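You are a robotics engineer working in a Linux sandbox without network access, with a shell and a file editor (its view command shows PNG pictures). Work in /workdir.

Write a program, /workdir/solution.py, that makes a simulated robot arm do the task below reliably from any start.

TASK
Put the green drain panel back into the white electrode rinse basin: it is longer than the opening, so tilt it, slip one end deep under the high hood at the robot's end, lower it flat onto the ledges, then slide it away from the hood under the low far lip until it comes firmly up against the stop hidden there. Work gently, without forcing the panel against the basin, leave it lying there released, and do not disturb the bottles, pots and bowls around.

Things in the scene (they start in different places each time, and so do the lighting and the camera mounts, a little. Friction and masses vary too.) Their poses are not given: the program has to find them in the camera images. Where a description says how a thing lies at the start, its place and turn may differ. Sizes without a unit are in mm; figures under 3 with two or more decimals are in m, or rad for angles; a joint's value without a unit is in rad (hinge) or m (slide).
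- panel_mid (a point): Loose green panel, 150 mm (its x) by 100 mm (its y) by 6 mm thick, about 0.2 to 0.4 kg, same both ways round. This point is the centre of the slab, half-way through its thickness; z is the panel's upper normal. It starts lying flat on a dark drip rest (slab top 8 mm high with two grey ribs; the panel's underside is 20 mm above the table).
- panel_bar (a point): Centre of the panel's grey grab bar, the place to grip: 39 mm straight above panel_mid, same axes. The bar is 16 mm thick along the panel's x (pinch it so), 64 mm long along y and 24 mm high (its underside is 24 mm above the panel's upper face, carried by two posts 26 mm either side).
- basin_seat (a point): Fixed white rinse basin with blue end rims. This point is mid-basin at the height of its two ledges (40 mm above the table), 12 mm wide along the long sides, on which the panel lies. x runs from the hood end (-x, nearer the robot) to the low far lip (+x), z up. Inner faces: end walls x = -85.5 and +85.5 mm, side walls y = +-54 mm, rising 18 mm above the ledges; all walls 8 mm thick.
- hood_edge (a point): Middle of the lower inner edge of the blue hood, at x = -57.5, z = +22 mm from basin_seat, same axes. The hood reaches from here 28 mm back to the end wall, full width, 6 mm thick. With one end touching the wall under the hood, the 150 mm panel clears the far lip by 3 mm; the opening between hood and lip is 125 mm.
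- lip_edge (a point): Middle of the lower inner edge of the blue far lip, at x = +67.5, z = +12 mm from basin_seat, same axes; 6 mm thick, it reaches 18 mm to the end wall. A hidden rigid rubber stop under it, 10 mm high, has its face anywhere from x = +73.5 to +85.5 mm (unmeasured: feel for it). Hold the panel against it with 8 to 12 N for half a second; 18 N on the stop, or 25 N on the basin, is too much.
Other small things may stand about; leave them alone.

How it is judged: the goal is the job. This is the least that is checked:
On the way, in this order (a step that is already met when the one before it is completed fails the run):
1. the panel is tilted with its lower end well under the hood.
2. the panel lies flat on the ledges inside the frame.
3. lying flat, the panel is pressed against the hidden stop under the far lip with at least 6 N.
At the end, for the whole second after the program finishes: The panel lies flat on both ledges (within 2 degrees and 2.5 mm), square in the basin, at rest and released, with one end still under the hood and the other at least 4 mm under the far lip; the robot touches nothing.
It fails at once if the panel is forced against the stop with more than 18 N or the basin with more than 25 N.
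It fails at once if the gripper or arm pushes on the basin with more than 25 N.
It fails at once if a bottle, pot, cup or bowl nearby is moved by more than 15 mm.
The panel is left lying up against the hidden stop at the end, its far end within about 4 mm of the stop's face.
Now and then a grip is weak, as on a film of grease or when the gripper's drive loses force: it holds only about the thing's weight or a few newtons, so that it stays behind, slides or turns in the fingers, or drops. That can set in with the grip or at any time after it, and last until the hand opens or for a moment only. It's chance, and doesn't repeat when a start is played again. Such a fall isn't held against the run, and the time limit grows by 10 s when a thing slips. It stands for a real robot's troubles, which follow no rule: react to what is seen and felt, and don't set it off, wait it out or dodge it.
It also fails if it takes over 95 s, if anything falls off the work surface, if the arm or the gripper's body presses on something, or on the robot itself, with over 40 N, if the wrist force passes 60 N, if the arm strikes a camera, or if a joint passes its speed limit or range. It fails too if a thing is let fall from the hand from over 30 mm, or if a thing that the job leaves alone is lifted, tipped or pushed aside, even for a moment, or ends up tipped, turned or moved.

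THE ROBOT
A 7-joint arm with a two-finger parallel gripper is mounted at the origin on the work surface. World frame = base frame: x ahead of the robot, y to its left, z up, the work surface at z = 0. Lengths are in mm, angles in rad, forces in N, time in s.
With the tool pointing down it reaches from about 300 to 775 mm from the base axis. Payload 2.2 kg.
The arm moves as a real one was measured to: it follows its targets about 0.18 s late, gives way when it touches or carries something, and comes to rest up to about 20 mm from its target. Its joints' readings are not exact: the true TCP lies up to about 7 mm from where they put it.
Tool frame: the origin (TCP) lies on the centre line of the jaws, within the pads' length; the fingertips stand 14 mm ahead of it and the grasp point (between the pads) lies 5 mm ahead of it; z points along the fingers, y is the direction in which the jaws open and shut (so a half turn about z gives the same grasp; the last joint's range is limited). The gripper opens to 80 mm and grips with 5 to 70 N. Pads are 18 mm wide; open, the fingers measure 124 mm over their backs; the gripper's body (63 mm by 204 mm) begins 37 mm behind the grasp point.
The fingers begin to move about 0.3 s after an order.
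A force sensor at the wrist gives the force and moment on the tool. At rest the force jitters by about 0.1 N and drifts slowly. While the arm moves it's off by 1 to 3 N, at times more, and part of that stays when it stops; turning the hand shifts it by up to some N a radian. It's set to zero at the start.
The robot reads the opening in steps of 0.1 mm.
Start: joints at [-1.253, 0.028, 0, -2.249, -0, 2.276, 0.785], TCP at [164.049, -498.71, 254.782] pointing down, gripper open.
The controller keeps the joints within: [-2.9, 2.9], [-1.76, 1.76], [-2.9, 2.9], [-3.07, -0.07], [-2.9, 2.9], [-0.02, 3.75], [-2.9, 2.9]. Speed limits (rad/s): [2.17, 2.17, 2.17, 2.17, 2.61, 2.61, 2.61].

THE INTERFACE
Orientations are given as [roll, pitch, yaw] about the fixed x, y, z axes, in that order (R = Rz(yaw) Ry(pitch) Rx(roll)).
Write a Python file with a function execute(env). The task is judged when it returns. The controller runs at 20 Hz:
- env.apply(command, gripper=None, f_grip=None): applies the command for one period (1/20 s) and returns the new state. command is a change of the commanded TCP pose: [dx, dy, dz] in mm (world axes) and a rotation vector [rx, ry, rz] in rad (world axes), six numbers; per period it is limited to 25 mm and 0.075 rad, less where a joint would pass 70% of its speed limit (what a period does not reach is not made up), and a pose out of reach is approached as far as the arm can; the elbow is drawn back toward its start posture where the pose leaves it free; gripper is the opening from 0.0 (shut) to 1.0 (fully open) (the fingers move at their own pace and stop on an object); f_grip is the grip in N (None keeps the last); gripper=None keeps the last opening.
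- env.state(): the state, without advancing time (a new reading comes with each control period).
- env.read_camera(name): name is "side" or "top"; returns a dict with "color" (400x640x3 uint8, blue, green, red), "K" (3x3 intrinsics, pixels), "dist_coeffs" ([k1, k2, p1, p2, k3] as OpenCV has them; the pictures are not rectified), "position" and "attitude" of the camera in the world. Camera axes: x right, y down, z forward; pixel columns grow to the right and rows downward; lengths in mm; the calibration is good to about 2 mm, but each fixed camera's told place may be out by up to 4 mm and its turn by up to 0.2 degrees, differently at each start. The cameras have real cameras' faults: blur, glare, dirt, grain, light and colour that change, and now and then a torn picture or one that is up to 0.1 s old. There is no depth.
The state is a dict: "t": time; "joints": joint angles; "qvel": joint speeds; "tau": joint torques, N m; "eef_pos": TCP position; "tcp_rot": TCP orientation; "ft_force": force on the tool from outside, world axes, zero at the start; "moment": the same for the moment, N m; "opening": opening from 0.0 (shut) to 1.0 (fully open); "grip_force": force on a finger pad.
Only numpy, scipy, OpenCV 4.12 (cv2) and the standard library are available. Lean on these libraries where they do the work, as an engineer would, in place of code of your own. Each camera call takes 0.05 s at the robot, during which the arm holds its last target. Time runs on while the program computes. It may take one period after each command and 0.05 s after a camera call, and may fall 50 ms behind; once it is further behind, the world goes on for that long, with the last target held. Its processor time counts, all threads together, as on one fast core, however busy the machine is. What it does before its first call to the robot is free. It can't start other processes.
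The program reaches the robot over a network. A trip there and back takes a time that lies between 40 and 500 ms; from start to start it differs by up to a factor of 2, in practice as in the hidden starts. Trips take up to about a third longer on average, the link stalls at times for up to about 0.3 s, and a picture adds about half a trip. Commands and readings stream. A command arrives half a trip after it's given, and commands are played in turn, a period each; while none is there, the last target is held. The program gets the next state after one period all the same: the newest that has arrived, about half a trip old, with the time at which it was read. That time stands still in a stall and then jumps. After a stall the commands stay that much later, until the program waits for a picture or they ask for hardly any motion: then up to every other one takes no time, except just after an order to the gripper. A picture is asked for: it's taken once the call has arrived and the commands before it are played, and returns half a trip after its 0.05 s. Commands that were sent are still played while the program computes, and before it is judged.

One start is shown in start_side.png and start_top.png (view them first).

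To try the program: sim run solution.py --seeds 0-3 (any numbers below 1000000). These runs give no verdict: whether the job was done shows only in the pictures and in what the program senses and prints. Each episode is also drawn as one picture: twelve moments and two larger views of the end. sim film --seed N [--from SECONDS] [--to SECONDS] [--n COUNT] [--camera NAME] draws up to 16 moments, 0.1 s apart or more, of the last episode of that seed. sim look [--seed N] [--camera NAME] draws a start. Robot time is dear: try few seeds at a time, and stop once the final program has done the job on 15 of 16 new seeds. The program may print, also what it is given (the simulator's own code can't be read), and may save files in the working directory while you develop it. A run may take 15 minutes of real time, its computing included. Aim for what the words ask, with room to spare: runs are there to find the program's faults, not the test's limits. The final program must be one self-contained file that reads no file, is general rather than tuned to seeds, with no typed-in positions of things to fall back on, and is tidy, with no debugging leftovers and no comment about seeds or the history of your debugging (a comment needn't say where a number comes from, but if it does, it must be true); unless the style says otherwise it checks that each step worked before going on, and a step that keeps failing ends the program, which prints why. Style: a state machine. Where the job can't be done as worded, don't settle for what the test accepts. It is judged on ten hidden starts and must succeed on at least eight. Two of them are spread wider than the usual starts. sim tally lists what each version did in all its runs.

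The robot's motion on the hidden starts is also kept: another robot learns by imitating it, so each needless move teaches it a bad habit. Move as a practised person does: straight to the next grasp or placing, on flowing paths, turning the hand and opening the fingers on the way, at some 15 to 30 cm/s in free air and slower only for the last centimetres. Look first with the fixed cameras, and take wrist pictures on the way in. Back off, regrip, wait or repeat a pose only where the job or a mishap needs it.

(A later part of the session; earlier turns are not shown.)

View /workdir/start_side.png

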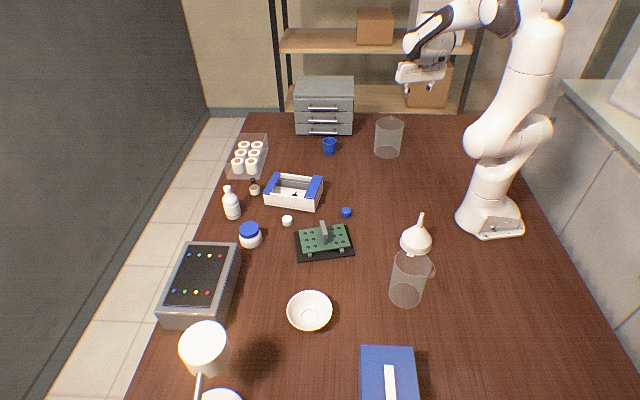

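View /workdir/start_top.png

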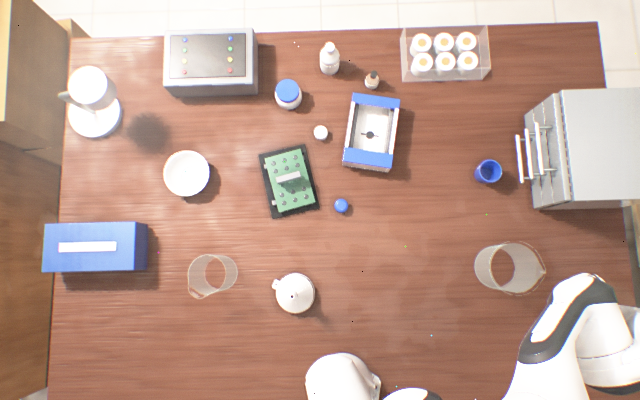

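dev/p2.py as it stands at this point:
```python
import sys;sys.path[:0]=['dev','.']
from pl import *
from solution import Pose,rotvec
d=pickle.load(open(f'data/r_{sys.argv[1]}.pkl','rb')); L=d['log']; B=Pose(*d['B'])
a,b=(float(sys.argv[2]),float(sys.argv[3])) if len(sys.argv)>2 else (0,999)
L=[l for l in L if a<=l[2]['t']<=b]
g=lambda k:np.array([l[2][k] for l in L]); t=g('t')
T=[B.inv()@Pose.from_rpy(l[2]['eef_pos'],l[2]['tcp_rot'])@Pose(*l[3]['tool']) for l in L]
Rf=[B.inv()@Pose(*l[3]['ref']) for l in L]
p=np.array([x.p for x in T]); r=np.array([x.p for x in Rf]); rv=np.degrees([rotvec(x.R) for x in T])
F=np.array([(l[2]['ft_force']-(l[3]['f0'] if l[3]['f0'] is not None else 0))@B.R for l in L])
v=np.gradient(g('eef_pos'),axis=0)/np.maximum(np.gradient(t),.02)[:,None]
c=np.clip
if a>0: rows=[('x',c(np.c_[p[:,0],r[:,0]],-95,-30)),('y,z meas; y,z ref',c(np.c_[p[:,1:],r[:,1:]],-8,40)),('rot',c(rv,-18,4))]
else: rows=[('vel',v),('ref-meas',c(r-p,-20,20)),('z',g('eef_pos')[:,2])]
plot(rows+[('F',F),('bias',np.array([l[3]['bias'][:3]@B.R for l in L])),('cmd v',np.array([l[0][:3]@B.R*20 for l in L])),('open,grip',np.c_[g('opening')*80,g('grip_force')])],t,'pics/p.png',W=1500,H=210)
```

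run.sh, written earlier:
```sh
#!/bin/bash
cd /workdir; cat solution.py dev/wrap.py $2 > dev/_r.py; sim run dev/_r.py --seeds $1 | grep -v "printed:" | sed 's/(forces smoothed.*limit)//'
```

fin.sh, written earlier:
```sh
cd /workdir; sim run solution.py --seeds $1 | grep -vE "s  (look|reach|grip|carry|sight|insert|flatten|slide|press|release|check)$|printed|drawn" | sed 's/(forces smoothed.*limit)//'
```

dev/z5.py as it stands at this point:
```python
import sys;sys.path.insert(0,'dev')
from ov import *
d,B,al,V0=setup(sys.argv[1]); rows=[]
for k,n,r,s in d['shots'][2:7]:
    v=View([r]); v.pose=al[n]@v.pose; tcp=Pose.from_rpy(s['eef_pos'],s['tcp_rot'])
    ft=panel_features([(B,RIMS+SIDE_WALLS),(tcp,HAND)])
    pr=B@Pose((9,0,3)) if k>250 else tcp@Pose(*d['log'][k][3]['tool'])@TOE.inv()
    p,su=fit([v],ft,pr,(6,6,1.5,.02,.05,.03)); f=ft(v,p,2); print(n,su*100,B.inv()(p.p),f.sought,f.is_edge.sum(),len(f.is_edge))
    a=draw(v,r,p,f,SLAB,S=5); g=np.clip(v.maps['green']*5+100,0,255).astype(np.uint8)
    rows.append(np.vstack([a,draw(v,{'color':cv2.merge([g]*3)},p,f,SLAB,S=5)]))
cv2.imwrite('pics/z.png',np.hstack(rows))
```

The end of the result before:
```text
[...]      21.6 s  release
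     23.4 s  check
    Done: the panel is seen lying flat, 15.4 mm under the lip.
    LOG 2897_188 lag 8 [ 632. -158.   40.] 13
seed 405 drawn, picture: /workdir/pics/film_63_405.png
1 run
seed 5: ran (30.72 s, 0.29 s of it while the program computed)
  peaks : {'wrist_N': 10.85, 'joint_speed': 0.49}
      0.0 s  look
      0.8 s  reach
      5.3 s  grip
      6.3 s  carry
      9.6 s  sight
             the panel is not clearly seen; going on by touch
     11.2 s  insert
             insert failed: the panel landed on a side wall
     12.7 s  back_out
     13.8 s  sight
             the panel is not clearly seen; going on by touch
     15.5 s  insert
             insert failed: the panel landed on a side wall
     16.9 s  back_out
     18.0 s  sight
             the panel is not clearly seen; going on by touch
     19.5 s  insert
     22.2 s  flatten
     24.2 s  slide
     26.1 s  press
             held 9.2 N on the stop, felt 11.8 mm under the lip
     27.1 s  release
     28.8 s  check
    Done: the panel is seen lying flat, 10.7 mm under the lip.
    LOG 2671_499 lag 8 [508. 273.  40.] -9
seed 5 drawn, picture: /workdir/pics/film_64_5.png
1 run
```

```bash
cd /workdir; python3 dev/p2.py 2671_499 10 23
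```

View /workdir/pics/p.png

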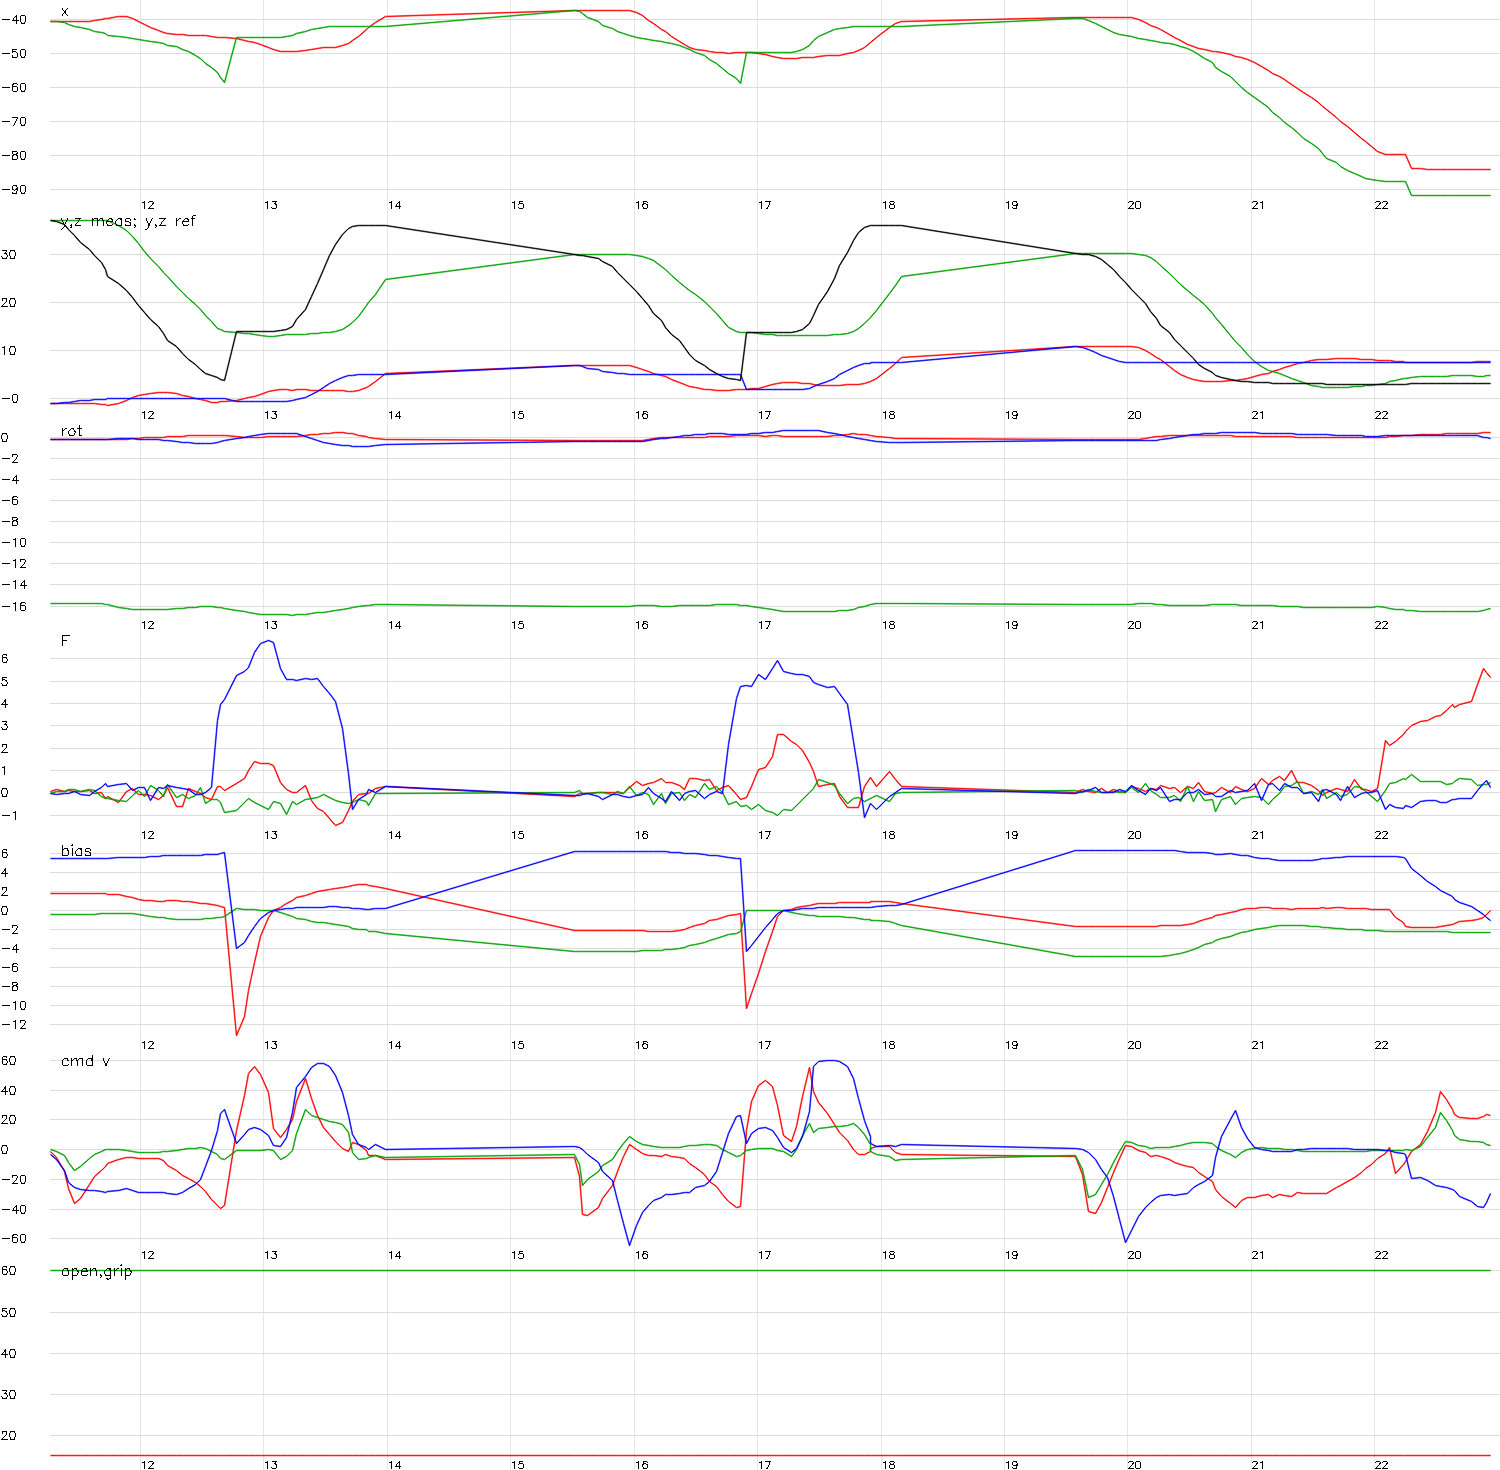

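```bash
cd /workdir; md5sum solution.py; bash dev/fin.sh 500-507
```

```text
91a58c9febaf5880a8c61585d6677f15  solution.py
seed 500: ran (20.9 s, 0.35 s of it while the program computed)
  peaks : {'wrist_N': 10.84, 'joint_speed': 0.54}
             held 10.0 N on the stop, felt 10.5 mm under the lip
    Done: the panel is seen lying flat, 11.7 mm under the lip.
seed 501: ran (23.78 s, 0.35 s of it while the program computed)
  peaks : {'wrist_N': 13.92, 'joint_speed': 0.34}
             held 11.0 N on the stop, felt 14.8 mm under the lip
    Done: the panel is seen lying flat, 15.1 mm under the lip.
seed 502: ran (22.34 s, 0.37 s of it while the program computed)
  peaks : {'wrist_N': 12.33, 'joint_speed': 0.37}
             held 11.4 N on the stop, felt 15.2 mm under the lip
    Done: the panel is seen lying flat, 16.8 mm under the lip.
seed 503: ran (22.59 s, 0.35 s of it while the program computed)
  peaks : {'wrist_N': 11.19, 'joint_speed': 0.47}
             held 9.6 N on the stop, felt 16.4 mm under the lip
    Done: the panel is seen lying flat, 16.9 mm under the lip.
seed 504: ran (22.43 s, 0.36 s of it while the program computed)
  peaks : {'wrist_N': 10.43, 'joint_speed': 0.4}
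             held 10.0 N on the stop, felt 9.9 mm under the lip
    Done: the panel is seen lying flat, 9.2 mm under the lip.
seed 505: ran (24.11 s, 0.36 s of it while the program computed)
  peaks : {'wrist_N': 11.86, 'joint_speed': 0.37}
             held 8.9 N on the stop, felt 14.0 mm under the lip
    Done: the panel is seen lying flat, 14.6 mm under the lip.
seed 506: ran (22.4 s, 0.33 s of it while the program computed)
  peaks : {'wrist_N': 13.13, 'joint_speed': 0.39}
             held 11.3 N on the stop, felt 13.2 mm under the lip
    Done: the panel is seen lying flat, 13.3 mm under the lip.
seed 507: ran (21.7 s, 0.33 s of it while the program computed)
  peaks : {'wrist_N': 12.37, 'joint_speed': 0.32}
             held 11.2 N on the stop, felt 12.9 mm under the lip
    Done: the panel is seen lying flat, 13.1 mm under the lip.
8 run
```

```bash
cd /workdir; bash dev/fin.sh 508-515; python3 -c "
import cv2,glob,numpy as np
T=[]
for s in range(500,516):
    a=cv2.imread(glob.glob(f'pics/film_*_{s}.png')[0])
    first=cv2.resize(a[:225,:300],(600,450),interpolation=cv2.INTER_CUBIC)[130:400,130:450]; last=a[675:,600:][130:400,130:450]
    t=np.hstack([first,last]); cv2.putText(t,str(s),(4,16),0,.6,(0,255,255),2); T.append(t)
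for k in (0,1): cv2.imwrite(f'pics/end{k}.png',cv2.resize(np.vstack([np.hstack(T[8*k+i:8*k+i+2]) for i in range(0,8,2)]),None,fx=1.5,fy=1.5))
"; sim tally | tail -5; md5sum solution.py; grep -nE "DBG|seed|open\(" solution.py
```

View /workdir/pics/end0.png

View /workdir/pics/end1.png

```text
seed 508: ran (22.3 s, 0.34 s of it while the program computed)
  peaks : {'wrist_N': 12.12, 'joint_speed': 0.32}
             held 10.9 N on the stop, felt 16.2 mm under the lip
    Done: the panel is seen lying flat, 18.3 mm under the lip.
seed 509: ran (23.73 s, 0.37 s of it while the program computed)
  peaks : {'wrist_N': 12.25, 'joint_speed': 0.4}
             held 10.6 N on the stop, felt 8.5 mm under the lip
    Done: the panel is seen lying flat, 10.3 mm under the lip.
seed 510: ran (27.36 s, 0.34 s of it while the program computed)
  peaks : {'wrist_N': 14.27, 'joint_speed': 0.33}
             the panel may sit askew: it is seen to have moved in the fingers
     15.2 s  regrip_seated
     15.2 s  regrip
             held 9.9 N on the stop, felt 18.2 mm under the lip
    Done: the panel is seen lying flat, 20.6 mm under the lip.
seed 511: ran (22.42 s, 0.34 s of it while the program computed)
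  peaks : {'wrist_N': 13.82, 'joint_speed': 0.4}
             held 10.1 N on the stop, felt 14.9 mm under the lip
    Done: the panel is seen lying flat, 14.4 mm under the lip.
seed 512: ran (21.29 s, 0.36 s of it while the program computed)
  peaks : {'wrist_N': 11.41, 'joint_speed': 0.35}
             held 9.3 N on the stop, felt 6.6 mm under the lip
    Done: the panel is seen lying flat, 6.7 mm under the lip.
seed 513: ran (58.99 s, 2.42 s of it while the program computed)
  peaks : {'wrist_N': 50.7, 'joint_speed': 0.39}
             the panel may sit askew: the grip went weak
     16.4 s  regrip_seated
     16.4 s  regrip
             held 9.8 N on the stop, felt 7.8 mm under the lip
             check failed: the panel is not seen lying against the stop
     24.7 s  step_aside
             carry failed: the panel slipped out of the fingers
     35.5 s  let_go
     37.3 s  relocate
     37.9 s  step_aside
     46.3 s  back_out
             held 11.0 N on the stop, felt 7.1 mm under the lip
    Done: the panel is seen lying flat, 7.0 mm under the lip.
seed 514: ran (22.64 s, 0.33 s of it while the program computed)
  peaks : {'wrist_N': 13.09, 'joint_speed': 0.34}
             held 11.5 N on the stop, felt 11.6 mm under the lip
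    Done: the panel is seen lying flat, 11.1 mm under the lip.
seed 515: ran (26.57 s, 0.35 s of it while the program computed)
  peaks : {'wrist_N': 10.16, 'joint_speed': 0.43}
             carry failed: the grip went weak on lifting
      7.0 s  set_down
      8.3 s  regrip
             held 8.9 N on the stop, felt 7.1 mm under the lip
    Done: the panel is seen lying flat, 7.0 mm under the lip.
8 run
version 12, dev/_r.py: 1 runs, on seeds 307; peak wrist force 13 N, highest fall 0 mm, largest shift of a thing to be left alone 0 mm
version 13, solution.py: 8 runs, on seeds 400-407; peak wrist force 14 N, highest fall 0 mm, largest shift of a thing to be left alone 0 mm
version 14, dev/_r.py: 1 runs, on seeds 405; peak wrist force 12 N, highest fall 0 mm, largest shift of a thing to be left alone 0 mm
version 15, dev/_r.py: 2 runs, on seeds 5,405; peak wrist force 11 N, highest fall 0 mm, largest shift of a thing to be left alone 0 mm
version 16, solution.py as it stands: 16 runs, on seeds 500-515; peak wrist force 51 N, highest fall 11 mm, largest shift of a thing to be left alone 0 mm
91a58c9febaf5880a8c61585d6677f15  solution.py
```

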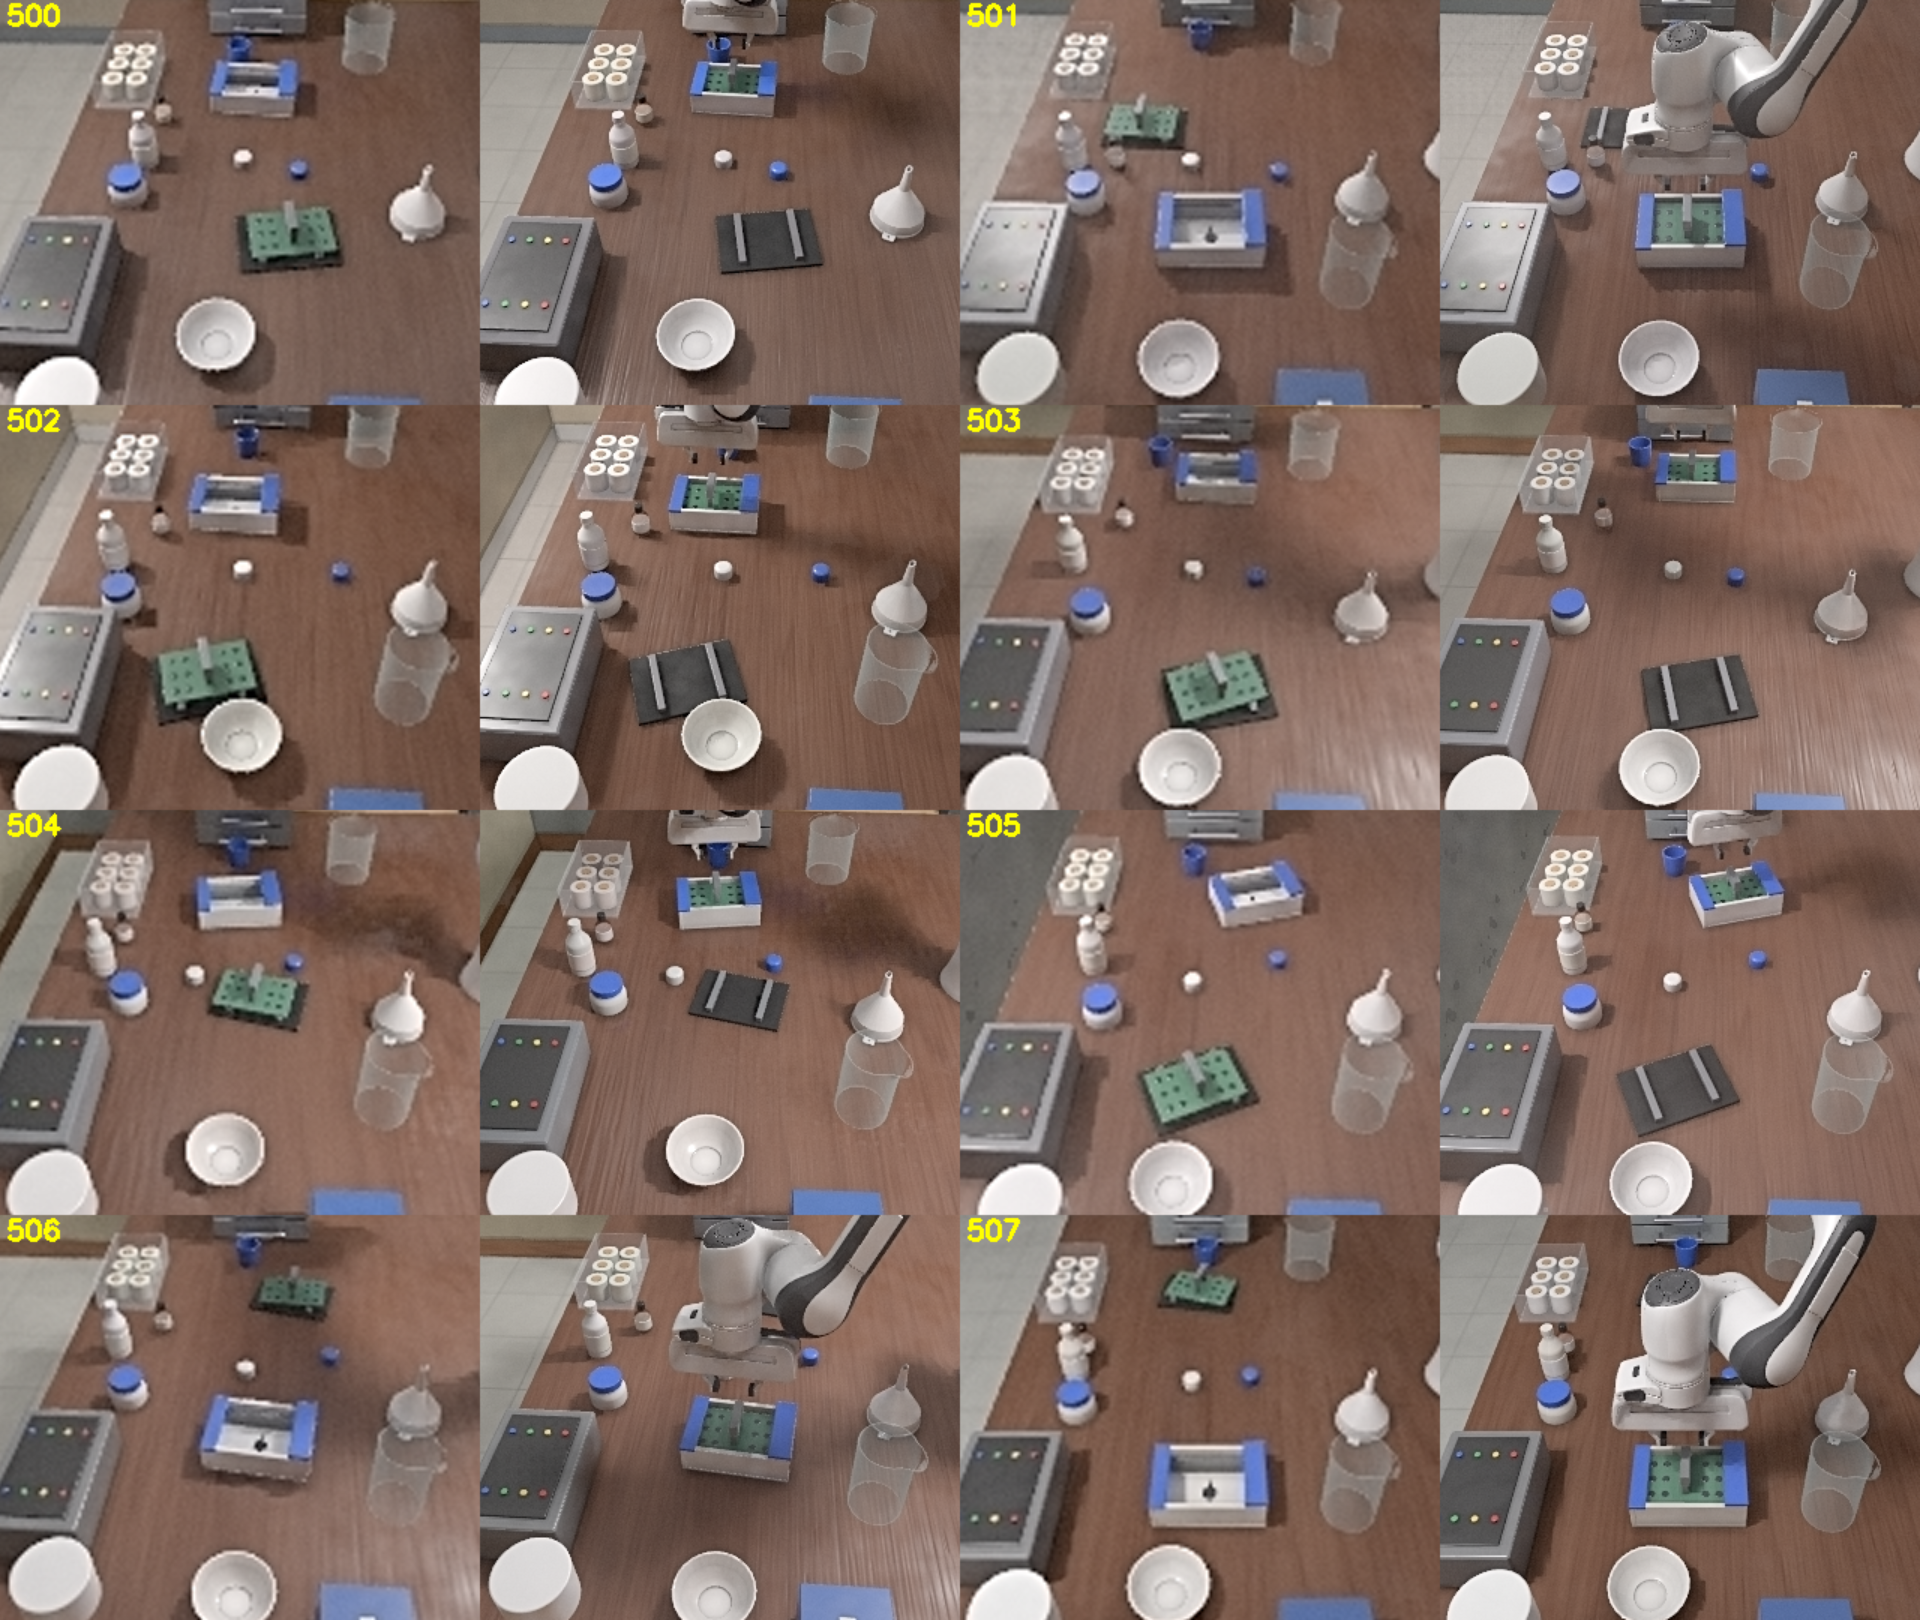

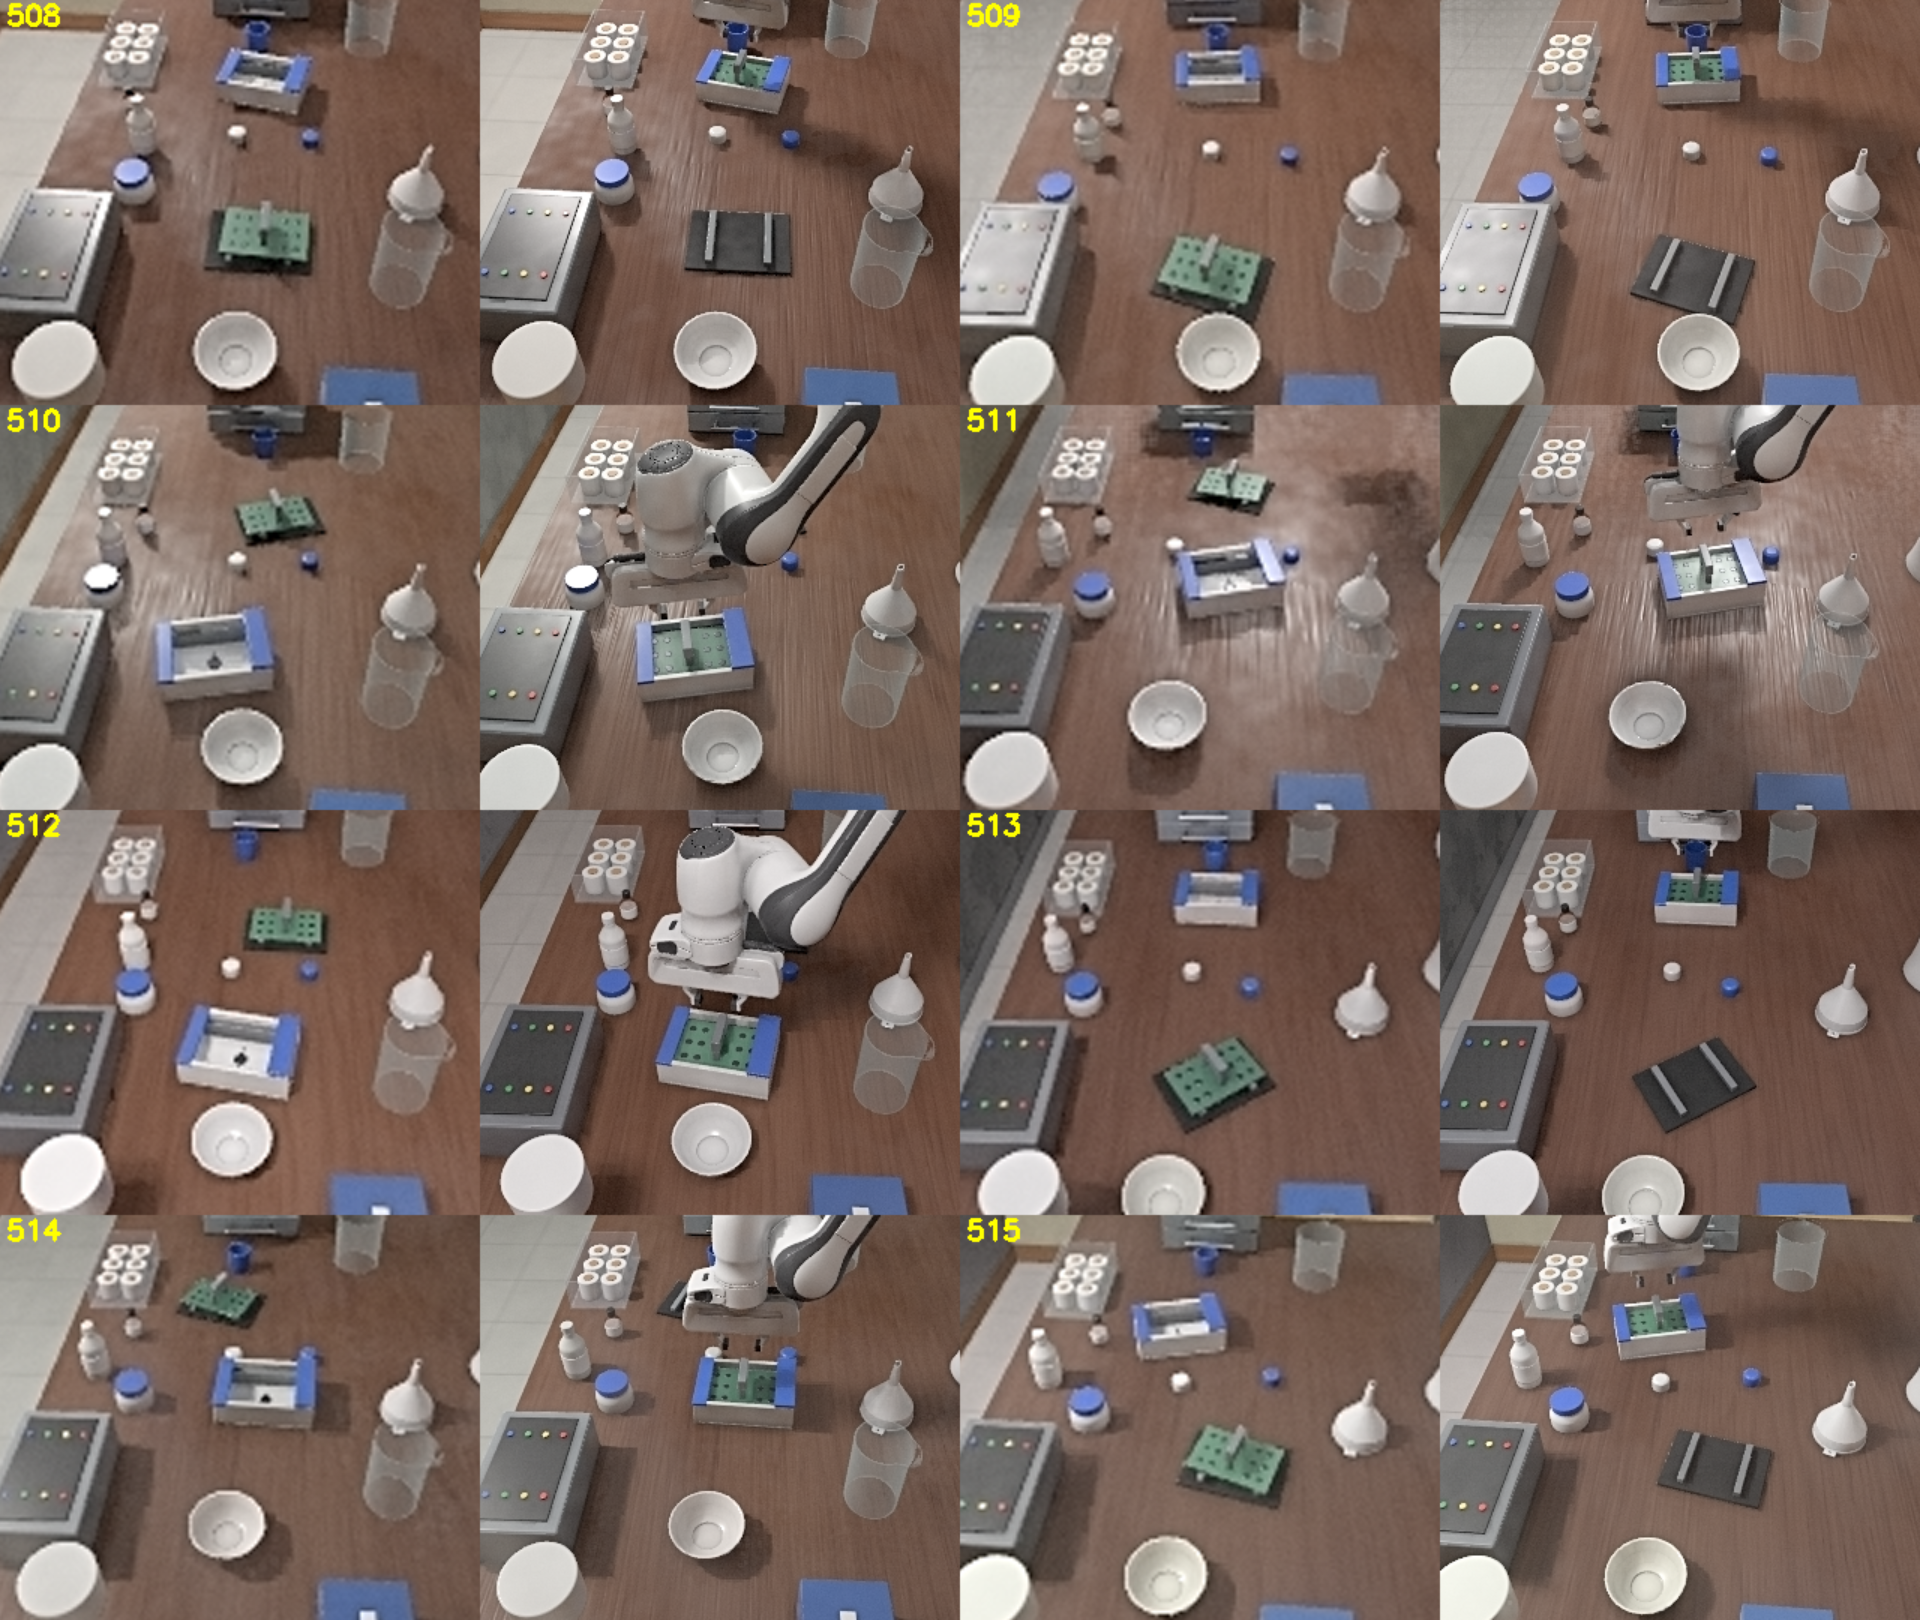

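```bash
cd /workdir; cat > dev/force_aside.py <<'E'
_chk=Job.check
def check(self):
    r=_chk(self); print('check ->',r); return self.step_aside
Job.check=check
_sa=Job.step_aside
def step_aside(self):
    r=_sa(self); l=self.basin.inv()@self.panel; print('aside',r,l.p.round(1),np.degrees(rotvec(l.R)).round(1),self.placing(self.panel)); return None
Job.step_aside=step_aside
E
dev/run.sh 513-513 dev/force_aside.py | tee /tmp/o.txt; tag=$(grep LOG /tmp/o.txt | awk '{print $2}'); cp data/r_$tag.pkl data/r_S513.pkl; sed -i 's/B@Pose((9,0,3))/B@Pose((float(sys.argv[2]),0,3))/; s/if k>250/if k>300/' dev/z5.py; python3 dev/z5.py S513 0
```

View /workdir/pics/z.png

```text
seed 513: ran (29.46 s, 2.02 s of it while the program computed)
  peaks : {'wrist_N': 11.78, 'joint_speed': 0.39}
      0.0 s  look
      0.8 s  reach
      5.3 s  grip
      6.3 s  carry
      9.4 s  sight
     10.6 s  insert
     14.1 s  flatten
     16.2 s  slide
     18.0 s  press
             held 10.2 N on the stop, felt 7.9 mm under the lip
     19.2 s  release
     21.0 s  check
             check failed: the panel is not seen lying against the stop
    check -> <bound method step_aside of <program.Job object at 0x7f4adf17da90>>
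     21.5 s  step_aside
    aside <bound method Job.reach of <program.Job object at 0x7f4adf17da90>> [-1.7  1.  20.2] [ 5.4  3.4 -0.8] outside
    Done: the panel is seen lying flat, 5.8 mm under the lip.
    LOG 2707_509 lag 11 [ 513. -228.   40.] -3
seed 513 drawn, picture: /workdir/pics/film_81_513.png
1 run
top [42.6] [28.5  2.3 57.2] 54 16.0 24
side [76.1] [30.4  3.4 57.5] 117 73.0 89
side [21.4] [-0.2  2.3  2.8] 42 12.0 12
top [97.6] [ 1.8 -2.6  2.9] 82 44.0 80
side [5.6] [-2.5 -2.4  3.2] 54 10.0 10
```

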